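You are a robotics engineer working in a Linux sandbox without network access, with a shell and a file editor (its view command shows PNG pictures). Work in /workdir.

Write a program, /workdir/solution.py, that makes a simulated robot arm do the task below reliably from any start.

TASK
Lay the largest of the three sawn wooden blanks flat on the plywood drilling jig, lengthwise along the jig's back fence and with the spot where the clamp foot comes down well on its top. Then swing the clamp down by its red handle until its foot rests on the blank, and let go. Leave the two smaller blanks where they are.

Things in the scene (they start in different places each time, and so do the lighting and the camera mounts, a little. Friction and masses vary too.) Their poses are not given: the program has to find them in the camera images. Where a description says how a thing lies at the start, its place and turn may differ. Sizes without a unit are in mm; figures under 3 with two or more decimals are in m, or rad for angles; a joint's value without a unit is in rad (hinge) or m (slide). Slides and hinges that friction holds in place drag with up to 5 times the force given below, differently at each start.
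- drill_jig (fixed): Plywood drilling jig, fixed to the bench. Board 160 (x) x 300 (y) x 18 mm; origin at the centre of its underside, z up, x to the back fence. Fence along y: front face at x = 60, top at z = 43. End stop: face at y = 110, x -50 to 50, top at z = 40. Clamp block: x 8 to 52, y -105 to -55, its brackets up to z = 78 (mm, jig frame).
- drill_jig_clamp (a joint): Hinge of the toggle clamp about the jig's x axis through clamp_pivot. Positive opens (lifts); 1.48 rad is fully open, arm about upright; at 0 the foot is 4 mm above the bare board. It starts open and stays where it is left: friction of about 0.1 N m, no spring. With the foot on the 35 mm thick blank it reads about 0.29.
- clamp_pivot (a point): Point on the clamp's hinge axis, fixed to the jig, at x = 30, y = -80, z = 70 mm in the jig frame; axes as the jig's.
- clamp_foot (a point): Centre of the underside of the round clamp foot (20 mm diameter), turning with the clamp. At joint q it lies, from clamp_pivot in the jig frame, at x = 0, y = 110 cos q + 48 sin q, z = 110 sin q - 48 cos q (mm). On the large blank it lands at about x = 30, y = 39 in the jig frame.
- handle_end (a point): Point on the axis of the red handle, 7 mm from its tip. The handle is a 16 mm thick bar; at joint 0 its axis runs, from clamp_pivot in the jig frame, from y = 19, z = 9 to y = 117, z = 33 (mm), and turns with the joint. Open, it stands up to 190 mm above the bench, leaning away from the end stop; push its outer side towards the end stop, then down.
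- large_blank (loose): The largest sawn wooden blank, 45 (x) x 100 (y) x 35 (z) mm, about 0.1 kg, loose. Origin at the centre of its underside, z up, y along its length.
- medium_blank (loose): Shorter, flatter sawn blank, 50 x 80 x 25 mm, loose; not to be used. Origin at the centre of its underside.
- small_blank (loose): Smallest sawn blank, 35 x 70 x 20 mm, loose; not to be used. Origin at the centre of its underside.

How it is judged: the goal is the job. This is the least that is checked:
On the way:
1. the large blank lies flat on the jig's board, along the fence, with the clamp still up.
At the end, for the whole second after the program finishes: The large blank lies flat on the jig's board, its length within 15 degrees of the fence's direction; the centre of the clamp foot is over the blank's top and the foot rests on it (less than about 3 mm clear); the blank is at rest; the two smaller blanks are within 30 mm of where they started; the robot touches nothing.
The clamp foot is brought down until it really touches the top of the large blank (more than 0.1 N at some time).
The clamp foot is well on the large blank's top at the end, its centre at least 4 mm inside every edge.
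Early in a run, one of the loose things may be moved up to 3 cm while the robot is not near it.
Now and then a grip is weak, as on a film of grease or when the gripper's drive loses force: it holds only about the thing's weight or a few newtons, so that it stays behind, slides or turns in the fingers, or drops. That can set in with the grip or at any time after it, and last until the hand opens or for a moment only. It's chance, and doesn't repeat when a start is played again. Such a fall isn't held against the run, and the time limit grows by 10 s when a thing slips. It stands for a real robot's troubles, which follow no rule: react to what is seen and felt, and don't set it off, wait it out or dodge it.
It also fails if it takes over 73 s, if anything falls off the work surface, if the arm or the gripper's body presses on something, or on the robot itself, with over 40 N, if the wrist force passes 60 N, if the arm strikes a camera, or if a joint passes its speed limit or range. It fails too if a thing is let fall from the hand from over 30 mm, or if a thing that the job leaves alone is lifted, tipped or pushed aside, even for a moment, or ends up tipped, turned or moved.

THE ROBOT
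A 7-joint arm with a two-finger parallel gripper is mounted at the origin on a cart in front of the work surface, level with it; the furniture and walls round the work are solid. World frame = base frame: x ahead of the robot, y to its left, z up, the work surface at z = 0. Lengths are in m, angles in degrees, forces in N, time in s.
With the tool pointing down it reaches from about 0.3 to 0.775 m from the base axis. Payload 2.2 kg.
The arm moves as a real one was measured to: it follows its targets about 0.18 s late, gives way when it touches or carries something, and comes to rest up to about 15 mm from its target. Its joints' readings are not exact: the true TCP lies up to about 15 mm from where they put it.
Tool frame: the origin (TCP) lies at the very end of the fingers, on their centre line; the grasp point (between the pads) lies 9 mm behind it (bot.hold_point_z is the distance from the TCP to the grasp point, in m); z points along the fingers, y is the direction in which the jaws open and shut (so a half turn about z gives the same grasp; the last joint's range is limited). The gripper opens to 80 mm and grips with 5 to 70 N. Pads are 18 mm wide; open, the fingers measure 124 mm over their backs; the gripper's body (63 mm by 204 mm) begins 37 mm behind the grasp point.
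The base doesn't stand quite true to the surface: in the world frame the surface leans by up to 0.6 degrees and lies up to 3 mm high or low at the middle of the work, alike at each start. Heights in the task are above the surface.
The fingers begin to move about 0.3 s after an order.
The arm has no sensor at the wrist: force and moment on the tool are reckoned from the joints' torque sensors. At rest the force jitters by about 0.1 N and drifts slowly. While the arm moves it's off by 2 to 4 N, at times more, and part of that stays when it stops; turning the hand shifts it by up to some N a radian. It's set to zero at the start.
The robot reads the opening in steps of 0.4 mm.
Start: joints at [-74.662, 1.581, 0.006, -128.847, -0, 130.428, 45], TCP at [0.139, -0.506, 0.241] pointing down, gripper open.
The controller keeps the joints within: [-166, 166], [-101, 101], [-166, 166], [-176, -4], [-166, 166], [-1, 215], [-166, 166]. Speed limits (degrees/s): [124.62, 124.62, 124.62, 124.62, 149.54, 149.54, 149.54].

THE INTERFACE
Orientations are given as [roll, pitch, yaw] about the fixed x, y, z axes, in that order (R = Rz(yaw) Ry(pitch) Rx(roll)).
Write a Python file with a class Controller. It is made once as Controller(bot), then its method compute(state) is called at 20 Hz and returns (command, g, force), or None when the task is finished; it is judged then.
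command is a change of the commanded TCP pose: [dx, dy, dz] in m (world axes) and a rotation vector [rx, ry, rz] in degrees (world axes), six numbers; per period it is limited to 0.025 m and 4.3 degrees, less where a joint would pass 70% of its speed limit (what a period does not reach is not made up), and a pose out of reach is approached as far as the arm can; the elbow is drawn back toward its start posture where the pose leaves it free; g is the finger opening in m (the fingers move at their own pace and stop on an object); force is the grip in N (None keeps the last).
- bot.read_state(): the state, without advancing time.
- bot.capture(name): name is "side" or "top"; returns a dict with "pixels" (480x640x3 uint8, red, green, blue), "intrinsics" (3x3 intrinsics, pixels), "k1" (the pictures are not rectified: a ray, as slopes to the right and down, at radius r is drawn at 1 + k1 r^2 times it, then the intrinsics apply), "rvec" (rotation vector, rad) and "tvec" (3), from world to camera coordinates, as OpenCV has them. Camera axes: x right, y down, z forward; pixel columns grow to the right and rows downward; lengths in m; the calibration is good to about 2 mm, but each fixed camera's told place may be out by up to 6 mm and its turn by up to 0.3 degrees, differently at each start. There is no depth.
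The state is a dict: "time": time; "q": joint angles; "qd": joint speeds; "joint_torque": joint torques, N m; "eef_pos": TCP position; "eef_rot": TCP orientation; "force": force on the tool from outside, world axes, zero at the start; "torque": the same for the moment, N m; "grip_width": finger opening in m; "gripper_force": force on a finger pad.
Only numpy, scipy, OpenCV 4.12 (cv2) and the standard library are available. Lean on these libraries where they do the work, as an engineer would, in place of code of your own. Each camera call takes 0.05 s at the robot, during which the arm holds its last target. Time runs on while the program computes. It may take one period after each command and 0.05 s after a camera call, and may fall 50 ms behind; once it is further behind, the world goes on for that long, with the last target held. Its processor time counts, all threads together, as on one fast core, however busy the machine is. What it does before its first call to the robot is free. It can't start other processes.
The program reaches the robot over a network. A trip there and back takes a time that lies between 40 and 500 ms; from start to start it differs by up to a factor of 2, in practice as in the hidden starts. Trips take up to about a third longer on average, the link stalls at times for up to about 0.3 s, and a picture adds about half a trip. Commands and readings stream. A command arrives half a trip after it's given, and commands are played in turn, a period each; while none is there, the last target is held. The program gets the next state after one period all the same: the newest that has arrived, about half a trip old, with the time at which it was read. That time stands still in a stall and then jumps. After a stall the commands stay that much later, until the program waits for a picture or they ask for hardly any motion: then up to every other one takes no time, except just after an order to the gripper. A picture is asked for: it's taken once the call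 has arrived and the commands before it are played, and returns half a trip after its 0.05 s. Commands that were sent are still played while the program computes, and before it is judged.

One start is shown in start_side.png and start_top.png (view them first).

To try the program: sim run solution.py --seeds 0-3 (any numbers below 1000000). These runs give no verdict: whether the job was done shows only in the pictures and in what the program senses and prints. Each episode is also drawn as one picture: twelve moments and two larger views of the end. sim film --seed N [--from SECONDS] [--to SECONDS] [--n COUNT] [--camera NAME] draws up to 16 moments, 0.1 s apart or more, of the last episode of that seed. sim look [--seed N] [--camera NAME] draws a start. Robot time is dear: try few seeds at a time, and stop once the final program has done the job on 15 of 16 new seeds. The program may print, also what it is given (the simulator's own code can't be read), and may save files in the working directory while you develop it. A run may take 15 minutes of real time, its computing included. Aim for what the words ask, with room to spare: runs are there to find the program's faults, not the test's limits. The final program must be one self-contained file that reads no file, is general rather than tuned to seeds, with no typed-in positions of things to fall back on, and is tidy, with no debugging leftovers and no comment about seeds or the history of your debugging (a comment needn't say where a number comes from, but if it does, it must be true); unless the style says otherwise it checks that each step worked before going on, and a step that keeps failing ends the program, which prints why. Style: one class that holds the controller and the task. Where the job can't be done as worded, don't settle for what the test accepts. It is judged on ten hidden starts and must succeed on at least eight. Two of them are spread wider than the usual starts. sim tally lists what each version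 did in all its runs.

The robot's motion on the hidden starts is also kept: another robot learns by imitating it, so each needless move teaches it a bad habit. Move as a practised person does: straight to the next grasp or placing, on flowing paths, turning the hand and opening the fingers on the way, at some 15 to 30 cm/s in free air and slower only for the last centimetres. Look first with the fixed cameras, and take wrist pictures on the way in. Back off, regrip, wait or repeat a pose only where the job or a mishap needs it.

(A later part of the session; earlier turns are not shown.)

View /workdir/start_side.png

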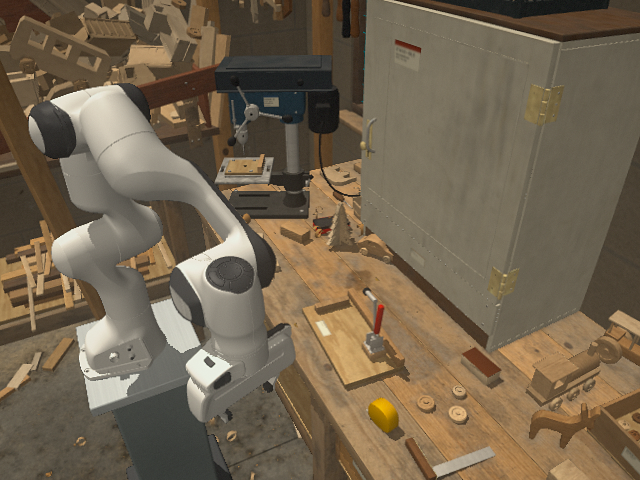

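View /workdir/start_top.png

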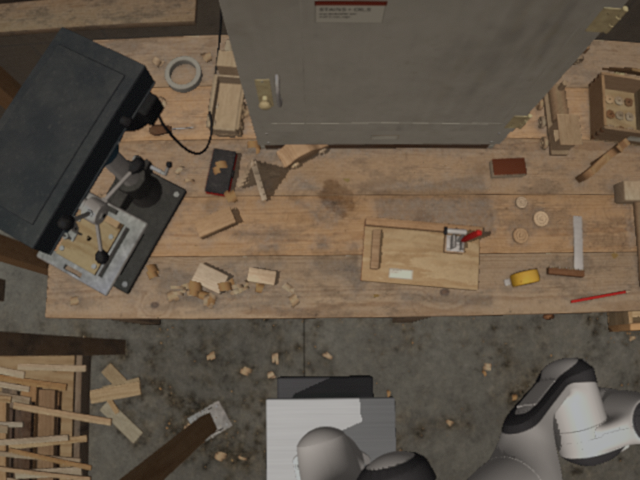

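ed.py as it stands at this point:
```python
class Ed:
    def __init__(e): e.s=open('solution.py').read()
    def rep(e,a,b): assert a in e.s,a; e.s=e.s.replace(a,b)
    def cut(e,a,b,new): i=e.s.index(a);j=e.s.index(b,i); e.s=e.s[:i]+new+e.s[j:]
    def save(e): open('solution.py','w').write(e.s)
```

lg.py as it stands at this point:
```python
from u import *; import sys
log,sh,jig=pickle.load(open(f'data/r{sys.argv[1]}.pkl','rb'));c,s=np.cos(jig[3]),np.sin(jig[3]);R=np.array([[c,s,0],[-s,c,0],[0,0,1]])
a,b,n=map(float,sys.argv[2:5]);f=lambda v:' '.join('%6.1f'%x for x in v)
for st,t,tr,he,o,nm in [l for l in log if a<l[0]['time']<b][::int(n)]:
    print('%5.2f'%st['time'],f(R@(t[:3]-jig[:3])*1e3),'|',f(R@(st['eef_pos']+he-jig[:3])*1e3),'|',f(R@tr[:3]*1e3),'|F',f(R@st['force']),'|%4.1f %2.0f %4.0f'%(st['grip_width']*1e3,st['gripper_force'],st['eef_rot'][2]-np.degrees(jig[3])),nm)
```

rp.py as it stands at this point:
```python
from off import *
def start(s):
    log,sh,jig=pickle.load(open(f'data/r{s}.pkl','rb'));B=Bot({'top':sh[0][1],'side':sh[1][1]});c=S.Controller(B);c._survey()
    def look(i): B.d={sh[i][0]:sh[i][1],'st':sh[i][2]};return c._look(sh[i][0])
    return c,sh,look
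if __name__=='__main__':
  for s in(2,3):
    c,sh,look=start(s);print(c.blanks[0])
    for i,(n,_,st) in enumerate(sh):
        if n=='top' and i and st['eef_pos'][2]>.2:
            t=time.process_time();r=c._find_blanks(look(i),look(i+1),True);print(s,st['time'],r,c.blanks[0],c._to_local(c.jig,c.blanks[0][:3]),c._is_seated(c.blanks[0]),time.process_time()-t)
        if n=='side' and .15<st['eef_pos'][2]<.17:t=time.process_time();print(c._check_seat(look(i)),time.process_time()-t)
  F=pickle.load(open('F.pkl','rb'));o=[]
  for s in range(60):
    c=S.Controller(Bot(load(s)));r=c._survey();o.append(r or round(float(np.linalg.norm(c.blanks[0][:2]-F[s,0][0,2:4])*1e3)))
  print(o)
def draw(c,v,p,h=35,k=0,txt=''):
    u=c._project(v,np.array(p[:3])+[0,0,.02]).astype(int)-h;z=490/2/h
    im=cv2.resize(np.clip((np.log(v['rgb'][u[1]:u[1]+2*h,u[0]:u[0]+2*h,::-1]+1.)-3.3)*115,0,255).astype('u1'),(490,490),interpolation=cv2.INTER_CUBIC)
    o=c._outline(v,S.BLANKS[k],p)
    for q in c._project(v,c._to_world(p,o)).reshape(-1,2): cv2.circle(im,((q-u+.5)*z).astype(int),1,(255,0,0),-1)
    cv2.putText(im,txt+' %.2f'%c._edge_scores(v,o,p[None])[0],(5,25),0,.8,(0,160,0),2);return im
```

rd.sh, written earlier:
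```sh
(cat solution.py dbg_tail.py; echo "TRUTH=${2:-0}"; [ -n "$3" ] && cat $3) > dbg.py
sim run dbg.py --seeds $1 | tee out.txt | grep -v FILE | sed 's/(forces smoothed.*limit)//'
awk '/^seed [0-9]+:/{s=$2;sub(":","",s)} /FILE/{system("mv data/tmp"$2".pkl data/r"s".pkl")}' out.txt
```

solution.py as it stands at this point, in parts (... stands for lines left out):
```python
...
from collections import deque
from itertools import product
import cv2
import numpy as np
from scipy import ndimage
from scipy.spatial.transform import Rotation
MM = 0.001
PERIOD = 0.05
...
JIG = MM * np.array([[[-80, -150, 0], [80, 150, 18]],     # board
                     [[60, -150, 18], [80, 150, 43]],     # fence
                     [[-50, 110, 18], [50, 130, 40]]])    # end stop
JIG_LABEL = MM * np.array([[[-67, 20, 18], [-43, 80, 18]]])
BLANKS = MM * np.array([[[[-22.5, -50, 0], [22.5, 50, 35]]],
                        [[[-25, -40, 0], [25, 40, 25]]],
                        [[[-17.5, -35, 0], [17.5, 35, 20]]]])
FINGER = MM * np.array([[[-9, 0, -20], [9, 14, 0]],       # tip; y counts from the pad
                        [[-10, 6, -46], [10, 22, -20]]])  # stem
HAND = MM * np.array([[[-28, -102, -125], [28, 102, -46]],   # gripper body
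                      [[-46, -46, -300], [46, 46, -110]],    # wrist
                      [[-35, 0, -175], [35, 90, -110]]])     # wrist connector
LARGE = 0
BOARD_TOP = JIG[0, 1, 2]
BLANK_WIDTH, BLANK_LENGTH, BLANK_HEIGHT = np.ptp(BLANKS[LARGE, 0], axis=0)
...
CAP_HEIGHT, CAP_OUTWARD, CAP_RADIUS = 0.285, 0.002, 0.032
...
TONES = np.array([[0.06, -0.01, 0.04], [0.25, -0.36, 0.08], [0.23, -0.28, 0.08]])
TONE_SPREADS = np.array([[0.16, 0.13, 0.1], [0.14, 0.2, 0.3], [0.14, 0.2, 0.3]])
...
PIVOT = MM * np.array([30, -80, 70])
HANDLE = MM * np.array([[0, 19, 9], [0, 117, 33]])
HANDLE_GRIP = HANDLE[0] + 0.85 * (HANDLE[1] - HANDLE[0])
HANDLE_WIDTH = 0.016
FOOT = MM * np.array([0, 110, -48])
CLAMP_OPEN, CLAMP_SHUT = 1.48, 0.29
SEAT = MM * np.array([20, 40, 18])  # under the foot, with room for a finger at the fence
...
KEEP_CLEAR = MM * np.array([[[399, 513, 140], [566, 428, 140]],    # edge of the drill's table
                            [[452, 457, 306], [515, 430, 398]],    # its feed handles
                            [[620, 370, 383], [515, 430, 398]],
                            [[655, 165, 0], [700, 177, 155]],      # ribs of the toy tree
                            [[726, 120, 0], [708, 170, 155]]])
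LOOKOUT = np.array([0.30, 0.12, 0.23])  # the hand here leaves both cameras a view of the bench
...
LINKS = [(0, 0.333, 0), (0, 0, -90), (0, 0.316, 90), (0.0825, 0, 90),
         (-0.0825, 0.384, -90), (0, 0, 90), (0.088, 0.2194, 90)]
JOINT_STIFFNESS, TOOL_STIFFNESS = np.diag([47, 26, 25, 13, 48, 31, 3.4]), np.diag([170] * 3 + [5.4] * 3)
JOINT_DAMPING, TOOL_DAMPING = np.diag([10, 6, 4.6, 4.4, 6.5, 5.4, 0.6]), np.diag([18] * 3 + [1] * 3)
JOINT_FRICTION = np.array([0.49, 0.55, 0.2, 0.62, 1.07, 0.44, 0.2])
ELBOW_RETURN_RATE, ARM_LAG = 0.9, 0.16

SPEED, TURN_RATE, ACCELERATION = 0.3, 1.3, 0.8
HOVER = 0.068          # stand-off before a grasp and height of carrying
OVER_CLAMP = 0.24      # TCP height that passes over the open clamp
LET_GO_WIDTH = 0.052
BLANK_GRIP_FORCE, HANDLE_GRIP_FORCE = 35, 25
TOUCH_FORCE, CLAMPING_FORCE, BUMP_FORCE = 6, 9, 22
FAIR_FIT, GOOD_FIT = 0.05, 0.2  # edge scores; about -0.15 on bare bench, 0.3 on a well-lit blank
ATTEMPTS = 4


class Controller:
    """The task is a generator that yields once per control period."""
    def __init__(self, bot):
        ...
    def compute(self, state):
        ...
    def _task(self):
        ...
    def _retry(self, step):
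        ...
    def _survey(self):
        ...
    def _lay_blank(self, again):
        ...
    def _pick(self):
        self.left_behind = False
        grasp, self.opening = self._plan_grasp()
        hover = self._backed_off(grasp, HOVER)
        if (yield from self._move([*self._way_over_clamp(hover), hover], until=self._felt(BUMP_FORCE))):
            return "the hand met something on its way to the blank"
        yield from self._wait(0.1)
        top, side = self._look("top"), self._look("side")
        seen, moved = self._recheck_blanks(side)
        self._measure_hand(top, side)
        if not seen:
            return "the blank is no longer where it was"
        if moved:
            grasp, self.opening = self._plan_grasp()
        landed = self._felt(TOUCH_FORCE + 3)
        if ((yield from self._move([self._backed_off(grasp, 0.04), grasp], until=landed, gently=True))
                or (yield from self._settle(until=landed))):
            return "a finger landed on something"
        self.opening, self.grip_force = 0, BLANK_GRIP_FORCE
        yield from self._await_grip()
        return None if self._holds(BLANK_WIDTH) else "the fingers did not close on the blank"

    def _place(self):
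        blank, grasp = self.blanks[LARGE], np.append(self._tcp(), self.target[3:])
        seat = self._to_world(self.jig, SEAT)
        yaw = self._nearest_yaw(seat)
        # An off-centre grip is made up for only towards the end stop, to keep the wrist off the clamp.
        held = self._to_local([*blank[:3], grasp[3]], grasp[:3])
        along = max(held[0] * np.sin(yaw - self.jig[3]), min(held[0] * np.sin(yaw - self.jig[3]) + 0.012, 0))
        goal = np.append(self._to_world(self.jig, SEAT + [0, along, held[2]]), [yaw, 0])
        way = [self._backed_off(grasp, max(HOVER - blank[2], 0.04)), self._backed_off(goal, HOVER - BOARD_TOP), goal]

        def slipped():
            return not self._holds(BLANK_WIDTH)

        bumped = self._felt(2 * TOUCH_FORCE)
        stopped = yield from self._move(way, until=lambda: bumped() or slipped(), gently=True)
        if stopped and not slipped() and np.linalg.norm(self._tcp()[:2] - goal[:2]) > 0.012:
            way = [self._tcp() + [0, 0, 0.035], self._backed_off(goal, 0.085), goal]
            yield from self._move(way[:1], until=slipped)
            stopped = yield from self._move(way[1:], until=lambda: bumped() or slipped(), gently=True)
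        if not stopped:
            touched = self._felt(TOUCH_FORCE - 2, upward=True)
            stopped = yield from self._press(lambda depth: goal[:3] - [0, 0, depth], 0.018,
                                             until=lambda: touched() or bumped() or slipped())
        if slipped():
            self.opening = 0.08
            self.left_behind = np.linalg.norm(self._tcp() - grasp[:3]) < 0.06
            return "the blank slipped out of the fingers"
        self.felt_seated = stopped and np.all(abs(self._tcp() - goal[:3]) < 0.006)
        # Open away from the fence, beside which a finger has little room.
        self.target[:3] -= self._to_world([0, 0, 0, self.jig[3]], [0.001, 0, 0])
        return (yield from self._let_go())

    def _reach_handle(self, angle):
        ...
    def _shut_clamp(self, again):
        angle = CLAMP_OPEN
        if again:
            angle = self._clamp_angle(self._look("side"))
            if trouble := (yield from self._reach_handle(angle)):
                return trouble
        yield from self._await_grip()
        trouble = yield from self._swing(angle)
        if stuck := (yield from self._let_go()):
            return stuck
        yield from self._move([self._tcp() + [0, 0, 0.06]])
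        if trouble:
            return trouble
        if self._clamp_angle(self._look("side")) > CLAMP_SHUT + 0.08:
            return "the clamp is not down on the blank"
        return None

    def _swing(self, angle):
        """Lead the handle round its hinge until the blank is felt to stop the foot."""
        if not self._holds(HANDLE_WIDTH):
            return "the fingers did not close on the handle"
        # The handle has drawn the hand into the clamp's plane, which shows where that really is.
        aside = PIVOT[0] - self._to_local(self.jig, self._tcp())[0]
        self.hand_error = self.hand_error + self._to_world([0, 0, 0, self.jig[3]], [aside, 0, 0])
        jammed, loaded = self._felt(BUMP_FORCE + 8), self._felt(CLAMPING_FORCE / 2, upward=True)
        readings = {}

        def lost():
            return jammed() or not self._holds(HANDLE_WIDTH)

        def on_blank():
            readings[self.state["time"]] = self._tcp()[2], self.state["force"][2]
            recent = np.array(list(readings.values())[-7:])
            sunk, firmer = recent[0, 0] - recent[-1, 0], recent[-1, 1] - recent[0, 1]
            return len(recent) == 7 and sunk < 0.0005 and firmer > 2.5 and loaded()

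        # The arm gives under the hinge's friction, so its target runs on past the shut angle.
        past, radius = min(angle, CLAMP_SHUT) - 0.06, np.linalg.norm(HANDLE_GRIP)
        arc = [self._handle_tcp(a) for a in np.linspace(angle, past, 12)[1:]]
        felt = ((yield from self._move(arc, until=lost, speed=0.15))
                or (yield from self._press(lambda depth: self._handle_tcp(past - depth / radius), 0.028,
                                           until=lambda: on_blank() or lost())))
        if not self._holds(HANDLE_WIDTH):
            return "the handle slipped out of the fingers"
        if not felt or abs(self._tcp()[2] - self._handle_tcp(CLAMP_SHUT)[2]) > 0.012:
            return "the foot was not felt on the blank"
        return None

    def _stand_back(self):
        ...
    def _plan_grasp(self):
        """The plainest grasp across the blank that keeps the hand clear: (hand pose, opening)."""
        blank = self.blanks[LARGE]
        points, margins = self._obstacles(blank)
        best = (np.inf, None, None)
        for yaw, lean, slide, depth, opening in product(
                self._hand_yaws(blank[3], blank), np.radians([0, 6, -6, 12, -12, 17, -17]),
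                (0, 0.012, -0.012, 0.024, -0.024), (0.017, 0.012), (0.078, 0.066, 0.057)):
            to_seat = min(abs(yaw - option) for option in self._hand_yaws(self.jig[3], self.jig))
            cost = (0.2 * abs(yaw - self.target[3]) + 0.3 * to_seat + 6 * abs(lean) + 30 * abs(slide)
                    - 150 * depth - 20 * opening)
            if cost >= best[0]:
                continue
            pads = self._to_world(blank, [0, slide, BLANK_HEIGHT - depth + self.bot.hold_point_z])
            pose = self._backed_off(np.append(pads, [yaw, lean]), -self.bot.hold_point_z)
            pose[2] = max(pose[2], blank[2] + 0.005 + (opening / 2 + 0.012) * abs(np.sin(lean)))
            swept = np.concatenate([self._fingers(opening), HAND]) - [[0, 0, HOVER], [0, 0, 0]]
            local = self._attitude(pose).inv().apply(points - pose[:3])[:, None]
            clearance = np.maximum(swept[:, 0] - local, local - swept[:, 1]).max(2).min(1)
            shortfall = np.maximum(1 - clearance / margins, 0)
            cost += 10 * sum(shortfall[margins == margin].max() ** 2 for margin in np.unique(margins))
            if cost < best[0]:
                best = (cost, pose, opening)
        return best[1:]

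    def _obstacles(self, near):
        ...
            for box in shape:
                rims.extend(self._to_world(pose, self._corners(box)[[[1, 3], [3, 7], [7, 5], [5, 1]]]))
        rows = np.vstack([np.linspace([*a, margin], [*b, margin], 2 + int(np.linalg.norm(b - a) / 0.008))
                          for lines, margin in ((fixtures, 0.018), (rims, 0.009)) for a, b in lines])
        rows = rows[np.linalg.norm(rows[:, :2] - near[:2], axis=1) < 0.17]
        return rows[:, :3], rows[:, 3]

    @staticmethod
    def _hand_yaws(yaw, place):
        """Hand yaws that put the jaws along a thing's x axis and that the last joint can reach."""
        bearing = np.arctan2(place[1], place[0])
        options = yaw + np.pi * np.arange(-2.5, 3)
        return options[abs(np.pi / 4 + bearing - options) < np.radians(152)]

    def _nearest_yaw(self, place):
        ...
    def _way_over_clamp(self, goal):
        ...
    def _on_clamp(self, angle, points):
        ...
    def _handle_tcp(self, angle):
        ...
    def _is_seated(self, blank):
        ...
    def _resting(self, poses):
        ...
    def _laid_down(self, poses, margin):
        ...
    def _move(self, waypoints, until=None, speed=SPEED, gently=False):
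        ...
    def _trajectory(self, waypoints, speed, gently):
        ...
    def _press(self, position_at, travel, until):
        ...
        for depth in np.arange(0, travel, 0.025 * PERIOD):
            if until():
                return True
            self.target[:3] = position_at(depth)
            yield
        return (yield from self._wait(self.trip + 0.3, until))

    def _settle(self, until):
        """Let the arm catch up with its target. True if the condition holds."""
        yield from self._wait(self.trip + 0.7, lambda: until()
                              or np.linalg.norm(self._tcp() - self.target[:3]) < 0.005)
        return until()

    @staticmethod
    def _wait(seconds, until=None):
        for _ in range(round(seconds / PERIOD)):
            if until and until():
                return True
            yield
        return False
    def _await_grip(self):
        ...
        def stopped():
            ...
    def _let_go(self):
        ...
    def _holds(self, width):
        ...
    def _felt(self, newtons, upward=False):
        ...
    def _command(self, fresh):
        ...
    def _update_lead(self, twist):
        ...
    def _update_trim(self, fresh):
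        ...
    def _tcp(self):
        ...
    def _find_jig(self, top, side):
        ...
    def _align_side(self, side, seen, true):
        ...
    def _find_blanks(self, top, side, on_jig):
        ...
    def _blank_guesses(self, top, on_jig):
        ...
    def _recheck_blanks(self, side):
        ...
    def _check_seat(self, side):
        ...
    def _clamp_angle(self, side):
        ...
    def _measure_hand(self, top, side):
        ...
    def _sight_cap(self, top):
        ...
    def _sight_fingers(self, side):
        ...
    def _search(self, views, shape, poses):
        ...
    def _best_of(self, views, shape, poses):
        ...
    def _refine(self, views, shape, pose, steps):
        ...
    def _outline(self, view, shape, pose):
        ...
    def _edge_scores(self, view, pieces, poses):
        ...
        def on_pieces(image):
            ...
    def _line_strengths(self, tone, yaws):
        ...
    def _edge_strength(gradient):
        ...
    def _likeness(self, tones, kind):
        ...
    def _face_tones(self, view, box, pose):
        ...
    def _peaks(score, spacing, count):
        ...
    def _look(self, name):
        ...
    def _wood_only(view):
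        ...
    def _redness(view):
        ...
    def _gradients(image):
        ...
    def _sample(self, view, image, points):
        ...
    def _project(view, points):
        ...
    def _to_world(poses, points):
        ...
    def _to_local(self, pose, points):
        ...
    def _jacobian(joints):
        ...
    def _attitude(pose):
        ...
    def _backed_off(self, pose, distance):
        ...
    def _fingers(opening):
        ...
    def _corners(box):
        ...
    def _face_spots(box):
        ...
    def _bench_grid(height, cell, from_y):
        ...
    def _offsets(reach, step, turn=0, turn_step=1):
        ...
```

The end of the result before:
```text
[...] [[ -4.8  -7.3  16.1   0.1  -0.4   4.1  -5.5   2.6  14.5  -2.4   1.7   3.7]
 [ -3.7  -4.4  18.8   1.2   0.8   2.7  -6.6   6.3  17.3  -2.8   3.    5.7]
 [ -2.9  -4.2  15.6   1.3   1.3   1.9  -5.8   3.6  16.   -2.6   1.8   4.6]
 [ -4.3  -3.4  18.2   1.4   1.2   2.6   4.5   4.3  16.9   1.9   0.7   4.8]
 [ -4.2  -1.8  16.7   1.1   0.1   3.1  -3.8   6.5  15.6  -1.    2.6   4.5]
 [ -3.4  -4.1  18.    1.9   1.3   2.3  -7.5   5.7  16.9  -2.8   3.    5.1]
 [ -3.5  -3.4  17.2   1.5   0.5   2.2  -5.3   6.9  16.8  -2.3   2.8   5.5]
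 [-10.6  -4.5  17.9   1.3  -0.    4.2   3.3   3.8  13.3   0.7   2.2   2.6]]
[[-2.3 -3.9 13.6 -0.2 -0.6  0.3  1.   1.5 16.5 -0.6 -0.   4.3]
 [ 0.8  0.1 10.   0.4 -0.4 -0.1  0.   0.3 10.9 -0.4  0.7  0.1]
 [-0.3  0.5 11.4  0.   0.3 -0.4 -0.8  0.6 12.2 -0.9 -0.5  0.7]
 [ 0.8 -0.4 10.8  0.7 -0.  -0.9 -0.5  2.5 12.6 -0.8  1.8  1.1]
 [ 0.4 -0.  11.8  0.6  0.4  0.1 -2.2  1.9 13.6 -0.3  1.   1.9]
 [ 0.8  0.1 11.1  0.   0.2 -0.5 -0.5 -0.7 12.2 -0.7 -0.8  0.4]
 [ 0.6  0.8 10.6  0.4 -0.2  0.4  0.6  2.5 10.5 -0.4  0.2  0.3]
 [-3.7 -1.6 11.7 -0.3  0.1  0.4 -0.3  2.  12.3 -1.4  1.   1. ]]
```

```bash
cd /workdir; python3 - <<'E'
from ed import Ed
e=Ed()
e.cut("        # An off-centre grip","        goal = np.append",'''        held = self._to_local([*blank[:3], grasp[3]], grasp[:3])
        along = held[0] * np.sin(yaw - self.jig[3])
        along += np.clip(-along, 0, 0.01)  # an off-centre grip must not bring the wrist onto the clamp
''')
e.rep("(0, 0.012, -0.012, 0.024, -0.024)","(0, 0.009, -0.009, 0.018, -0.018)")
e.cut("        landed = self._felt(TOUCH","        yield from self._await_grip()",'''        landed, opening = self._felt(TOUCH_FORCE, upward=True), self.opening
        if not (yield from self._move([self._backed_off(grasp, 0.045), grasp], until=landed, gently=True)):
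            self.opening, self.grip_force = 0, BLANK_GRIP_FORCE
            yield from self._wait(self.trip + 0.4, lambda: landed() or self._tcp()[2] < grasp[2] + 0.004)
        if landed():
            self.opening = opening
            return "a finger landed on something"
''')
e.cut("    def _settle(","    @staticmethod\n    def _wait","")
e.rep("6, 9, 22","6, 4.5, 22");e.rep("CLAMPING_FORCE / 2","CLAMPING_FORCE")
e.save()
E
bash rd.sh 0-3 1; python3 lg.py 1 4.5 17 3
```

```text
seed 0: ran (25.97 s, 0.92 s of it while the program computed)
  peaks : {'wrist_N': 19.65, 'joint_speed': 0.39}
  printed:
    grasp [498.3 360.7  19.9] [-35.2  17. ] 0.078
    recheck True True [[7.0, -18.0, 0.0, 114.0, 0.0, 0.0], [0.0, 0.0, 0.0, 0.0, 0.0, 0.0], [0.0, 0.0, 0.0, 0.0, 0.0, 0.0]]
    hand [-5.  -2.6  3.9] trip 0.14
    grasp [504.7 340.9  18. ] [-28.7   6. ] 0.078
    12.2 s: the blank is not seen in its place on the jig
    angle 0.23
    end 22.1333
    truth 0.27 [20.1 54.1 18. ] -4.6
    truth 0.31 [21.4 55.  18. ] -9.3
    Done: the large blank is clamped.
seed 1: ran (26.7 s, 0.92 s of it while the program computed)
  peaks : {'wrist_N': 18.66, 'joint_speed': 0.46}
  printed:
    grasp [436.2 261.7  18. ] [83.2  0. ] 0.078
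    recheck True True [[23.0, -9.0, 0.0, -14.0, 0.0, 0.0], [0.0, 0.0, 0.0, 0.0, 0.0, 0.0], [0.0, 0.0, 0.0, 0.0, 0.0, 0.0]]
    hand [-11.6   4.1   3.9] trip 0.20
    grasp [459.5 253.   18. ] [82.4  0. ] 0.078
    12.2 s: the blank is not seen in its place on the jig
    angle 0.30
    end 22.7417
    truth 0.27 [21.5 43.4 18. ] 2.3
    truth 0.30 [20.7 41.5 18. ] 3.8
    Done: the large blank is clamped.
seed 2: ran (26.33 s, 0.97 s of it while the program computed)
  peaks : {'wrist_N': 19.68, 'joint_speed': 0.53}
  printed:
    grasp [551.2 308.5  18. ] [-51.7   0. ] 0.078
    recheck True False 
    hand [ 1.8 -0.1  0.5] trip 0.17
    5.7 s: a finger landed on something
    grasp [568.9 320.4  18. ] [-51.9   6. ] 0.078
    recheck True False 
    hand [0.  0.9 0.3] trip 0.19
    angle 0.27
    end 22.2
    truth 0.29 [19.2 49.  18. ] 3.1
    truth 0.29 [19.3 47.3 18. ] -1.5
    Done: the large blank is clamped.
seed 3: ran (24.66 s, 0.97 s of it while the program computed)
  peaks : {'wrist_N': 18.4, 'joint_speed': 0.61}
  printed:
    grasp [549.3 176.7  18. ] [30.8  0. ] 0.078
    recheck False False 
    hand [-5.8 -2.9 -1.2] trip 0.22
    4.7 s: the blank is no longer where it was
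    grasp [570.  169.2  18. ] [30.8  0. ] 0.078
    recheck True False 
    hand [-5.5 -1.3 -3.9] trip 0.24
    angle 0.26
    end 20.55
    truth 0.18 [22.4 48.  18. ] -2.3
    truth 0.30 [19.2 49.4 18. ] -5.4
    Done: the large blank is clamped.
seed 0 drawn, picture: /workdir/pics/film_14_0.png
seed 1 drawn, picture: /workdir/pics/film_14_1.png
seed 2 drawn, picture: /workdir/pics/film_14_2.png
seed 3 drawn, picture: /workdir/pics/film_14_3.png
4 run
 4.92   26.2  364.1   86.4 |   23.1  368.2   88.1 |   -0.2   -0.0    0.1 |F   -0.6    9.0   -1.2 |78.0  0   58 _pick_move
 5.08   38.7  351.8   73.6 |   23.1  368.2   88.1 |   -0.2   -0.0    0.1 |F   -0.8    9.1   -1.1 |78.0  0   58 _pick_move
 5.22   47.1  343.6   57.9 |   25.2  366.7   87.8 |   -0.2   -0.0    0.1 |F   -0.7    9.9    0.0 |78.0  0   58 _pick_move
 5.37   49.3  341.4   44.0 |   34.1  360.8   82.5 |   -0.2   -0.0    0.1 |F   -0.1   10.0    1.5 |78.0  0   59 _pick_move
 5.53   49.4  341.3   33.6 |   45.1  349.8   68.0 |   -0.2   -0.0    0.1 |F    0.8    8.5    1.5 |78.0  0   58 _pick_move
 5.67   49.4  341.3   26.2 |   49.3  342.9   51.5 |   -0.2   -0.0    0.1 |F   -0.5    8.5    0.6 |78.0  0   57 _pick_move
 5.82   49.4  341.3   20.7 |   49.6  341.5   37.1 |   -0.2   -0.0    0.1 |F   -0.3    7.7    0.8 |78.0  0   57 _pick_move
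 5.97   49.4  341.3   18.0 |   49.2  342.4   28.0 |   -0.2   -0.0    0.1 |F   -1.1    9.3    1.1 |78.0  0   57 _pick_wait
 6.12   49.4  341.3   18.0 |   49.1  342.7   22.2 |   -0.2   -0.0    0.1 |F   -0.5    9.0    0.9 |78.0  0   57 _pick_wait
 6.27   49.4  341.3   18.0 |   48.8  342.4   18.8 |   -0.2   -0.0    0.1 |F   -1.4    9.7    0.7 |78.0  0   57 _pick_await_grip_wait
 6.42   49.4  341.3   18.0 |   48.6  341.6   17.9 |   -0.2   -0.0    0.1 |F   -1.4   10.2    0.9 |77.7  0   58 _pick_await_grip_wait
 6.57   49.4  341.3   18.0 |   48.8  340.7   17.8 |   -0.2   -0.0    0.1 |F   -0.8    9.9    0.4 |66.4  0   58 _pick_await_grip_wait
 6.71   49.4  341.3   18.0 |   48.8  340.6   17.7 |   -0.2   -0.0    0.1 |F   -0.9   10.0    0.7 |52.4  0   58 _pick_await_grip_wait
 6.87   49.4  341.3   18.0 |   49.1  340.7   17.6 |   -0.2   -0.0    0.1 |F   -1.3    9.8    3.3 |44.9 35   58 _pick_await_grip_wait
 7.02   49.4  341.2   30.0 |   49.3  340.8   17.6 |   -0.2   -0.0    0.1 |F   -1.1    9.6    3.4 |44.9 35   58 _place_move
 7.17   49.3  340.6   58.6 |   49.4  340.8   17.7 |   -0.2   -0.0    0.1 |F   -0.4    9.6    0.6 |44.9 35   58 _place_move
 7.32   48.2  330.2   79.2 |   49.3  341.1   19.8 |   -0.2   -0.0    0.1 |F   -0.8    9.9   -1.2 |44.9 35   58 _place_move
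 7.47   45.8  305.1   85.6 |   49.1  338.6   36.6 |   -0.2   -0.0    0.1 |F   -1.5    9.5   -2.4 |44.9 35   58 _place_move
 7.62   41.7  263.5   85.6 |   50.9  334.6   64.7 |   -0.2   -0.0    0.1 |F    1.0    9.3   -1.2 |44.9 35   60 _place_move
 7.76   37.4  218.7   85.6 |   50.7  323.6   83.3 |   -0.2   -0.0    0.1 |F    2.1    9.2    2.1 |44.9 35   62 _place_move
 7.92   33.0  174.0   85.6 |   46.4  289.8   88.3 |   -0.2   -0.0    0.1 |F   -0.4    8.9   -0.3 |44.9 35   66 _place_move
 8.07   28.7  129.3   85.6 |   41.0  244.0   87.0 |   -0.3   -0.0    0.0 |F    1.2   10.1    0.9 |44.9 35   70 _place_move
 8.21   24.8   89.8   85.6 |   36.0  201.6   86.1 |   -0.3   -0.0    0.0 |F    0.7    9.4   -0.4 |44.9 35   74 _place_move
 8.38   22.1   61.3   85.4 |   31.6  151.6   84.6 |   -0.3   -0.0    0.0 |F   -1.5    7.9    0.6 |44.9 35   79 _place_move
 8.53   20.4   43.9   76.5 |   27.9  109.0   83.9 |   -0.3   -0.0    0.0 |F   -0.8    9.0   -0.9 |44.9 35   83 _place_move
 8.68   20.0   40.1   62.3 |   23.9   73.4   83.6 |   -0.3   -0.0    0.1 |F   -2.1    7.7   -0.4 |44.9 35   86 _place_move
 8.81   20.0   40.0   51.6 |   21.5   51.1   81.2 |   -0.3   -0.0    0.1 |F   -1.1    8.6    0.5 |44.9 35   88 _place_move
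 8.97   20.0   40.0   43.9 |   19.7   39.5   69.8 |   -0.3   -0.0    0.1 |F   -2.1    9.0   -0.1 |44.9 35   89 _place_move
 9.12   20.0   40.0   38.4 |   19.6   40.4   55.7 |   -0.2    0.5   -0.1 |F   -2.3    7.2   -0.1 |44.9 35   90 _place_move
 9.27   20.0   40.0   35.6 |   19.5   42.2   45.5 |   -0.1    0.4   -0.1 |F   -6.0    8.6    7.5 |44.9 41   90 _place_press
 9.42   20.0   40.0   31.8 |   18.9   41.8   43.5 |   -0.1    0.4   -0.1 |F   -5.1   10.0    6.8 |44.9 39   90 _place_press
 9.57   20.0   40.0   28.1 |   18.9   41.7   43.5 |   -0.1    0.4   -0.1 |F   -5.5    9.9    7.6 |44.9 40   90 _place_press
 9.72   20.0   40.0   24.3 |   19.0   41.7   43.4 |   -0.1    0.4   -0.1 |F   -6.8   10.7   10.3 |44.9 42   90 _place_press
 9.88   19.0   40.0   39.3 |   19.0   41.6   43.3 |   -0.1    0.4   -0.1 |F   -8.6   12.0   13.0 |44.9 43   90 _place_let_go_wait
10.01   19.0   40.0   39.3 |   18.9   41.4   42.9 |   -0.1    0.4   -0.1 |F   -8.6   11.5   12.8 |44.9 43   90 _place_let_go_wait
10.17   19.0   40.0   39.3 |   17.5   41.5   41.2 |   -0.1    0.4   -0.1 |F   -1.4    8.0    0.8 |44.9 35   90 _place_let_go_wait
10.32   19.0   40.0   39.3 |   17.3   41.6   41.0 |    0.2    0.1   -0.6 |F   -7.8    7.9    4.4 |47.1  4   90 _place_let_go_wait
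10.47   19.9   40.0   50.8 |   14.4   41.5   41.2 |    0.2    0.1   -0.6 |F   -5.3    9.1    5.3 |52.4  3   90 _reach_handle_move
10.62   22.1   40.0   79.4 |   14.3   41.5   41.2 |    0.2    0.1   -0.6 |F   -4.6    8.7    4.1 |52.8  2   90 _reach_handle_move
10.77   25.4   40.0  121.8 |   14.3   41.7   42.6 |    0.8   -0.1   -0.6 |F   -1.6    7.2   -0.1 |52.8  0   90 _reach_handle_move
10.92   28.0   36.3  155.2 |   15.9   42.2   55.6 |    1.2   -0.2   -0.7 |F   -1.1    8.0   -2.6 |52.8  0   90 _reach_handle_move
11.07   29.5   20.9  172.1 |   20.2   41.3   91.6 |    1.2   -0.2   -0.7 |F   -0.0    8.7   -1.1 |52.8  0   90 _reach_handle_move
11.22   30.0   -8.6  175.5 |   27.5   38.2  134.4 |    1.1   -0.2   -0.6 |F   -1.8    7.4    0.5 |52.8  0   90 _reach_handle_move
11.36   30.0  -50.4  171.1 |   32.5   30.9  166.3 |    1.0   -0.3   -0.7 |F   -0.5    7.9    0.5 |52.8  0   90 _reach_handle_move
11.53   30.0  -80.0  167.9 |   35.3    9.3  179.9 |    0.9   -0.4   -0.9 |F   -0.3    8.0    0.9 |52.8  0   90 _reach_handle_move
11.68   30.0  -94.1  166.4 |   36.1  -26.4  178.6 |    0.8   -0.4   -1.0 |F   -1.2    7.7   -0.8 |52.8  0   90 _reach_handle_move
11.82   30.0 -100.0  165.7 |   33.9  -64.0  171.3 |    0.6   -0.4   -1.1 |F   -2.2    6.8   -0.9 |52.8  0   90 _reach_handle_move
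12.28   30.0 -100.0  165.7 |   30.1 -102.3  163.3 |    0.5   -0.1   -0.9 |F   -1.7    6.5    0.2 |52.8  0   90 _stand_back_let_go_wait
12.43   30.0 -100.0  165.7 |   30.4 -102.6  163.9 |    0.3    0.8   -0.5 |F   -1.8    6.5    0.6 |45.2  0   90 _stand_back_let_go_wait
12.57   30.0 -100.0  165.7 |   30.4 -102.6  163.9 |    0.2    1.7   -0.1 |F   -1.8    6.8    0.7 |31.3  0   90 _stand_back_let_go_wait
12.73   30.0 -100.0  165.7 |   26.1 -102.9  163.6 |    0.5    2.0    0.0 |F   -1.5    7.5    1.9 |25.6  0   90 _stand_back_let_go_wait
12.88   30.0 -100.0  165.7 |   27.2 -102.0  163.9 |    0.9    2.3    0.3 |F   -1.6    7.7    1.4 |39.6  0   90 _stand_back_let_go_wait
13.03   30.0 -100.0  165.7 |   27.6 -101.5  163.9 |    1.3    2.5    0.6 |F   -1.7    7.3    1.5 |54.7  0   90 _stand_back_let_go_wait
13.18   30.0 -100.0  177.4 |   28.0 -101.2  164.0 |    1.8    2.8    1.0 |F   -2.0    7.3    1.4 |60.3  0   90 _stand_back_move
13.33   30.0 -100.0  205.9 |   28.6 -100.9  164.3 |    2.1    3.1    1.3 |F   -1.8    7.5    1.3 |60.7  0   90 _stand_back_move
13.48   26.8  -93.3  229.7 |   30.0 -101.0  169.0 |    2.2    3.2    1.4 |F   -1.0    8.0    0.7 |60.7  0   90 _stand_back_move
13.63   17.8  -74.0  239.0 |   30.4 -100.5  186.6 |    2.2    3.3    1.4 |F   -1.3    7.3   -1.1 |60.7  0   90 _stand_back_move
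13.76    1.7  -39.5  238.4 |   29.6  -97.5  210.5 |    2.1    3.3    1.4 |F   -0.1    8.3   -1.2 |60.7  0   90 _stand_back_move
13.93  -17.1    0.5  237.4 |   26.0  -81.5  238.2 |    1.9    3.4    1.1 |F   -0.4    8.0   -1.4 |60.7  0   90 _stand_back_move
14.06  -35.8   40.5  236.4 |   16.3  -58.3  244.4 |    1.4    3.3    0.6 |F    0.1    7.9    0.8 |60.7  0   90 _stand_back_move
14.23  -54.5   80.5  235.3 |   -3.4  -14.5  243.1 |    1.2    3.3    0.5 |F    0.5    8.0    0.4 |60.7  0   90 _stand_back_move
14.38  -73.2  120.4  234.3 |  -21.0   24.1  241.0 |    1.2    3.3    0.5 |F   -2.4    8.2   -0.8 |60.7  0   90 _stand_back_move
14.53  -92.0  160.4  233.3 |  -41.9   65.7  239.5 |    1.2    3.3    0.5 |F   -0.9    8.3   -0.8 |60.7  0   90 _stand_back_move
14.68 -110.7  200.4  232.2 |  -61.0  105.9  238.4 |    1.2    3.3    0.5 |F   -0.2    8.3    0.1 |60.7  0   90 _stand_back_move
14.82 -129.1  239.7  231.2 |  -78.4  144.6  237.2 |    1.1    3.2    0.4 |F   -0.2    7.9    0.7 |60.7  0   90 _stand_back_move
14.97 -142.0  267.2  230.5 |  -96.8  185.8  235.9 |    1.1    3.2    0.4 |F   -1.1    7.5    0.2 |60.7  0   90 _stand_back_move
15.13 -148.1  280.3  230.1 | -115.7  228.6  234.6 |    1.0    3.2    0.4 |F   -2.6    6.3    1.7 |60.7  0   90 _stand_back_move
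15.28 -150.7  285.9  230.0 | -132.0  262.7  233.3 |    1.0    3.2    0.3 |F   -1.6    9.4   -1.6 |60.7  0   90 _stand_back_move
16.35 -145.8  275.3  230.0 | -148.2  288.6  229.5 |    1.1    2.8    0.4 |F   -1.8    7.2   -1.0 |60.7  0   90 _reach_handle_move
16.50 -133.4  249.0  230.0 | -148.2  288.6  229.5 |    1.3    2.0    0.5 |F   -1.7    7.2   -0.9 |60.7  0   90 _reach_handle_move
16.64 -115.2  210.0  230.0 | -146.9  286.3  229.9 |    1.3    1.6    0.5 |F   -2.5    9.4   -0.8 |60.7  0   90 _reach_handle_move
16.80  -96.4  169.9  230.0 | -137.0  267.6  232.3 |    1.3    1.6    0.5 |F   -3.7    8.9    0.2 |60.7  0   90 _reach_handle_move
16.94  -77.6  129.8  230.0 | -120.7  236.1  234.2 |    1.3    1.6    0.5 |F   -2.3    9.4    0.1 |60.7  0   90 _reach_handle_move
```

```bash
cd /workdir; for s in 0 1 2 3; do cp data/r$s.pkl data/r200$s.pkl; done; cat > t5.py <<'E'
from rp import *
r=[]
for s in(2000,2001,2002,2003,1002,1003):
    c,sh,look=start(s);log=pickle.load(open(f'data/r{s}.pkl','rb'))[0];L=lambda v:(c._to_local([0,0,0,c.jig[3]],v)*1e3).round(1)
    g=[l[0] for l in log if l[0]['grip_width']<.017];pre=[l[0] for l in log if l[0]['time']<g[0]['time']-.25][-1]
    print(s,'handle says dx',[(30-c._to_local(c.jig,a['eef_pos'])[0]*1e3).round(1) for a in(g[3],g[-3])],L(g[3]['force']-pre['force'])/1e3,L(g[-3]['force']-pre['force'])/1e3)
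    for i,(n,_,st) in enumerate(sh):
        if i<2 or st['eef_pos'][2]>.2: continue
        v=look(i);a=c._sight_cap(v) if n=='top' else c._sight_fingers(v)
        if a:
            ray=a[1]-v['eye'];d=a[1]-a[0];print('  ',n,round(st['time'],1),st['eef_pos'].round(2),L(d-ray*d[2]/ray[2]) if n=='top' else L(d-ray*L(d)[1]/L(ray)[1]))
    if s>=2000:
        v=c._wood_only(look(3));p=c.blanks[0]
        a=c._search([v],S.BLANKS[0],p+c._offsets(.003,.003))[1];b=c._search([v],S.BLANKS[0],p+c._offsets(.032,.004,.3,.1))[1]
        r.append(np.vstack([draw(c,v,a,28,txt=str(s)),draw(c,v,b,28,txt=str(((b-p)[:2]*1e3).round()))]))
cv2.imwrite('m.png',np.hstack(r))
E
OMP_NUM_THREADS=1 python3 t5.py; python3 lg.py 0 8.8 10.8 3;  python3 lg.py 2 5 6.5 2; python3 lg.py 3 16 20.6 3
```

View /workdir/m.png

```text
2000 handle says dx [np.float64(-1.7), np.float64(-2.7)] [-2.4091  0.1306  0.7196] [  1.7344 -12.5962   2.971 ]
   top 4.7 [0.48 0.35 0.08] [-0.6 -3.1  0. ]
   side 4.9 [0.49 0.35 0.08] [-6.8  0.   0. ]
   side 12.2 [ 0.51 -0.16  0.16] [-5.4 -0.   2.7]
   side 22.1 [ 0.53 -0.04  0.18] [-4.4  0.  -8.7]
2001 handle says dx [np.float64(-1.6), np.float64(-3.7)] [-4.1333 -0.0105 -2.0616] [  2.0373 -18.446   -2.2692]
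   top 4.5 [0.43 0.26 0.08] [-4.7  6.5  0. ]
   side 4.8 [0.44 0.26 0.08] [-22.9   0.   13.4]
   side 12.2 [ 0.64 -0.16  0.16] [-38.    0.   24.7]
   side 22.7 [ 0.59 -0.06  0.18] [-28.7  -0.    9.2]
2002 handle says dx [np.float64(2.1), np.float64(0.4)] [-1.3313 -0.8143 -0.4587] [  1.931  -11.8964   0.5968]
   top 4.7 [0.55 0.31 0.08] [2.  0.2 0. ]
   top 10.5 [0.56 0.32 0.08] [-0.1  1.   0. ]
   side 17.9 [ 0.61 -0.23  0.16] [-6.5  0.   5.1]
   side 22.2 [ 0.62 -0.11  0.18] [-4.1  0.  -7.5]
2003 handle says dx [np.float64(-0.8), np.float64(-3.1)] [-0.0955  0.4769  0.3125] [  6.1383 -16.822    0.4677]
   top 4.4 [0.55 0.18 0.08] [-3.8 -3.3  0. ]
   side 4.7 [0.55 0.18 0.08] [-4.3 -0.  -5.7]
   top 9.2 [0.58 0.17 0.08] [-5.3 -0.9  0. ]
   side 9.4 [0.58 0.17 0.08] [-4.8 -0.  -6.6]
   side 16.6 [ 0.55 -0.28  0.16] [-14.4   0.    7.9]
   side 20.6 [ 0.53 -0.17  0.18] [-9.2  0.  -6.8]
1002 handle says dx [np.float64(1.9), np.float64(0.7)] [-4.9121  1.0583  3.3659] [-8.4973 -3.7187  7.6437]
   top 4.6 [0.55 0.3  0.08] [-1.  -0.1  0. ]
   side 12.9 [ 0.61 -0.22  0.17] [-5.  -0.   5.3]
   side 18.3 [ 0.62 -0.11  0.17] [-4.   0.  -7.5]
1003 handle says dx [np.float64(-1.0), np.float64(-3.4)] [-6.5919  2.0527  3.8792] [-10.5657  -3.869    6.5836]
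   top 4.4 [0.54 0.18 0.08] [-5.7 -2.9  0. ]
   side 4.6 [0.55 0.17 0.08] [-4.3 -0.  -5.7]
   side 5.0 [0.55 0.17 0.08] [-3.2 -0.  -6.5]
   top 9.2 [0.57 0.17 0.08] [-7.7 -2.5  0. ]
   side 9.4 [0.57 0.17 0.08] [-4.   0.  -8.5]
   side 16.6 [ 0.55 -0.27  0.17] [-12.5  -0.    7.4]
   side 28.6 [ 0.54 -0.16  0.18] [-7.9  0.  -7.9]
 8.83   19.3   43.9   77.8 |   12.2   98.9   84.2 |    0.6    1.8    0.1 |F    0.3    0.6   -2.0 |46.4 33  -80 _place_move
 8.98   20.0   40.0   63.7 |   16.9   66.8   83.9 |    0.5    1.8    0.2 |F    0.1   -1.7   -0.9 |46.4 33  -85 _place_move
 9.13   20.0   40.0   53.1 |   19.5   47.0   79.9 |    0.4    1.9    0.0 |F   -0.1   -1.8   -1.2 |46.4 33  -89 _place_move
 9.28   20.0   40.0   45.4 |   20.2   38.9   68.1 |    0.2    2.8   -0.4 |F    0.8   -1.5    0.5 |46.4 33  -90 _place_move
 9.43   20.0   40.0   39.9 |   19.1   39.1   54.7 |    0.2    3.4   -0.6 |F    0.7   -1.0   -1.7 |46.4 33  -90 _place_move
 9.58   20.0   40.0   37.0 |   18.2   41.3   43.4 |    0.6    3.4   -0.5 |F    1.0   -1.1   -1.8 |46.4 33  -89 _place_press
 9.73   20.0   40.0   33.3 |   19.0   42.3   38.9 |    0.9    3.0   -0.2 |F    1.2   -2.3    0.2 |46.4 33  -89 _place_press
 9.88   20.0   40.0   29.5 |   19.9   42.5   38.9 |    1.0    2.3   -0.1 |F    0.5   -2.6    1.7 |46.4 33  -89 _place_press
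10.03   19.0   40.0   34.8 |   20.0   42.6   38.8 |    1.0    1.7   -0.1 |F   -1.2   -2.9    4.2 |46.4 34  -89 _place_let_go_wait
10.18   19.0   40.0   34.8 |   20.1   43.0   38.7 |    1.0    1.0   -0.1 |F   -1.3   -2.3    5.6 |46.4 35  -90 _place_let_go_wait
10.33   19.0   40.0   34.8 |   20.1   43.2   38.8 |    1.0    0.2   -0.8 |F   -0.4   -2.4    4.2 |46.4 35  -90 _place_let_go_wait
10.48   19.4   40.0   40.7 |   17.0   43.3   38.9 |    1.0   -0.3   -1.5 |F   -0.6   -0.8    1.7 |52.8  1  -90 _reach_handle_move
10.62   21.2   40.0   64.0 |   16.3   43.3   38.8 |    1.7   -1.1   -2.3 |F   -2.0   -0.6    4.7 |54.3  2  -90 _reach_handle_move
10.78   24.2   40.0  103.9 |   16.1   43.1   39.3 |    2.5   -1.9   -2.4 |F    1.1   -0.8   -1.0 |54.3  0  -90 _reach_handle_move
 5.03  -72.1  426.9   80.9 |  -71.6  426.5   84.0 |   -0.4   -0.5    0.3 |F    3.0    1.1    2.3 |78.0  0  -47 _pick_move
 5.12  -73.0  426.8   68.5 |  -71.6  426.4   83.9 |   -0.5   -0.9    0.7 |F    3.0    1.1    2.3 |78.0  0  -47 _pick_move
 5.22  -73.4  426.8   56.7 |  -71.5  426.2   83.8 |   -0.6   -1.0    0.7 |F    2.5    1.1    2.4 |78.0  0  -47 _pick_move
 5.33  -73.5  426.8   47.1 |  -71.0  425.8   82.4 |   -0.8   -1.0    0.7 |F    2.5    0.9    3.2 |78.0  0  -47 _pick_move
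 5.42  -73.5  426.8   39.4 |  -70.3  425.8   77.9 |   -1.1   -1.0    0.8 |F    1.4    1.5    4.1 |78.0  0  -47 _pick_move
 5.53  -73.5  426.8   33.1 |  -70.8  425.9   66.2 |   -1.5   -0.9    0.8 |F    0.5    0.8    2.3 |78.0  0  -47 _pick_move
 5.62  -73.5  426.8   28.1 |  -72.4  426.0   56.0 |   -1.7   -0.8    0.8 |F    0.4    0.5    1.7 |78.0  0  -47 _pick_move
 5.73  -74.4  426.4   45.4 |  -74.4  426.4   43.5 |   -1.6   -0.8    0.8 |F    0.3   -0.0   28.4 |78.0 16  -47 _stand_back_move
 5.83  -74.4  426.4   55.2 |  -72.0  428.8   43.5 |   -1.7   -0.9    0.8 |F   -0.3   -0.9    9.2 |78.0  3  -47 _stand_back_move
 5.92  -74.5  426.4   72.9 |  -71.3  429.4   43.3 |   -1.7   -0.9    0.8 |F   -0.5   -0.4   10.8 |78.0  4  -47 _stand_back_move
 6.03  -77.4  423.7   91.3 |  -72.1  428.6   44.2 |   -2.0   -1.2    0.8 |F    0.5   -0.1    1.9 |78.0  0  -47 _stand_back_move
 6.13  -85.5  416.5  104.4 |  -74.7  425.8   48.3 |   -2.0   -1.2    0.8 |F    0.3   -0.1   -0.0 |78.0  0  -47 _stand_back_move
 6.23  -99.7  403.6  114.1 |  -75.7  424.3   59.3 |   -1.8   -1.0    0.8 |F    1.9   -0.1   -0.3 |78.0  0  -47 _stand_back_move
 6.32 -119.3  385.9  125.1 |  -76.5  422.8   73.2 |   -1.7   -0.8    0.8 |F    3.6   -1.8   -1.0 |78.0  0  -47 _stand_back_move
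 6.43 -139.6  367.6  136.5 |  -81.7  419.3   94.9 |   -1.8   -0.7    0.8 |F    2.2    0.2    0.0 |78.0  0  -47 _stand_back_move
16.03   30.0  -94.0  166.4 |   35.7   -8.3  179.4 |    0.2   -3.1   -2.2 |F   -2.4   -1.7   -2.1 |52.8  0   90 _reach_handle_move
16.19   30.0 -100.0  165.7 |   35.0  -51.3  173.7 |   -0.0   -3.1   -2.4 |F   -2.3   -3.2   -1.0 |52.8  0   90 _reach_handle_move
16.72   30.0 -100.0  165.7 |   29.7 -104.8  161.8 |   -0.2   -2.9   -2.3 |F   -3.9   -2.2   -2.2 |52.8  0   90 _await_grip_wait
16.87   30.0 -100.0  165.7 |   30.0 -105.0  162.2 |   -0.3   -2.3   -1.9 |F   -4.4   -2.0   -2.6 |44.5  0   90 _await_grip_wait
17.02   30.0 -100.0  165.7 |   30.0 -105.0  162.2 |   -0.4   -1.4   -1.2 |F   -4.1   -1.5   -2.2 |29.8  0   90 _await_grip_wait
17.17   30.0 -100.0  165.7 |   25.6 -105.3  161.7 |   -0.4   -1.1   -1.0 |F  -12.8    1.4    3.5 |14.7  5   90 _await_grip_wait
17.32   30.0  -98.1  166.0 |   30.0 -105.2  161.8 |   -0.4   -1.1   -1.0 |F   -4.5   -1.6   -2.3 |13.9 24   90 _swing_move
17.45   30.0  -81.6  167.5 |   30.0 -105.2  161.8 |   -0.4   -1.1   -1.0 |F   -4.4   -1.3   -2.1 |13.9 24   90 _swing_move
17.60   30.0  -59.8  165.5 |   29.9 -105.1  161.8 |   -0.4   -1.1   -1.0 |F   -2.4   -2.9   -2.9 |13.9 24   90 _swing_move
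17.76   30.0  -39.0  159.2 |   30.2 -102.1  162.3 |   -0.4   -1.1   -1.0 |F   -0.6   -7.8   -3.4 |13.9 25   90 _swing_move
17.92   30.0  -19.9  148.8 |   30.5  -86.6  163.0 |   -0.4   -1.1   -1.0 |F   -1.1   -8.8   -4.0 |13.9 25   89 _swing_move
18.06   30.0   -3.2  134.7 |   30.9  -66.9  160.2 |   -0.4   -1.1   -1.0 |F   -2.1  -10.4   -5.7 |13.6 25   89 _swing_move
18.22   30.0    7.9  120.9 |   31.4  -45.3  151.6 |   -0.4   -1.1   -1.0 |F    0.1  -13.3   -3.9 |13.9 25   89 _swing_move
18.37   30.0   12.1  114.3 |   31.8  -29.6  140.6 |   -0.4   -1.1   -1.0 |F    1.6  -14.1   -2.9 |13.9 25   89 _swing_move
18.51   30.0   13.5  112.1 |   32.1  -18.7  129.5 |   -0.4   -1.1   -1.0 |F    0.8  -16.4   -3.0 |13.9 25   89 _swing_press
18.66   30.0   15.2  108.7 |   32.3  -13.5  122.7 |   -0.4   -1.1   -1.0 |F   -1.9  -16.0    2.3 |13.9 25   89 _swing_press
18.80   30.0   16.9  105.3 |   32.3  -13.5  122.7 |   -0.4   -1.1   -1.0 |F   -3.0  -14.1    6.3 |13.9 25   89 _swing_press
18.97   30.0   17.9  118.6 |   32.3  -13.4  122.6 |   -0.4   -1.1   -1.0 |F   -4.2  -13.8    9.7 |13.9 25   89 _let_go_wait
19.11   30.0   17.9  118.6 |   32.3  -13.4  122.5 |   -0.4   -1.1   -1.0 |F   -4.8  -14.2   11.5 |13.9 25   89 _let_go_wait
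19.27   30.0   17.9  118.6 |   32.3  -13.3  122.9 |   -0.4   -1.1   -1.0 |F    1.5  -18.8   -1.4 |13.9 25   89 _let_go_wait
19.42   30.0   17.9  118.6 |   32.3  -13.3  122.9 |   -0.4   -1.1   -1.0 |F    1.9  -19.0   -2.1 |13.9 25   89 _let_go_wait
19.56   30.0   17.9  118.6 |   31.1   -2.5  119.6 |   -0.9   -0.4   -1.4 |F   -1.2   -4.3   -2.5 |23.4  0   90 _let_go_wait
19.70   30.2   15.6  128.9 |   31.8   12.7  116.0 |   -1.3    0.7   -1.5 |F   -0.9   -2.2   -1.7 |37.3  0   91 _move
19.84   30.7   10.5  153.0 |   31.5   16.0  115.7 |   -1.7    1.0   -1.3 |F   -1.3   -3.3   -1.5 |50.1  0   91 _move
20.02   31.1    7.0  169.3 |   30.9   16.3  118.6 |   -1.9    1.3   -1.1 |F   -1.0   -1.9   -1.9 |52.0  0   91 _move
20.17   31.2    5.5  176.3 |   30.4   15.0  131.8 |   -1.9    1.4   -1.1 |F   -2.2   -2.2   -2.8 |52.0  0   91 _move
20.59   31.3    5.2  183.6 |   31.0    6.1  178.2 |   -1.9    1.7   -1.7 |F   -2.6   -1.7   -3.3 |52.0  0   90
```

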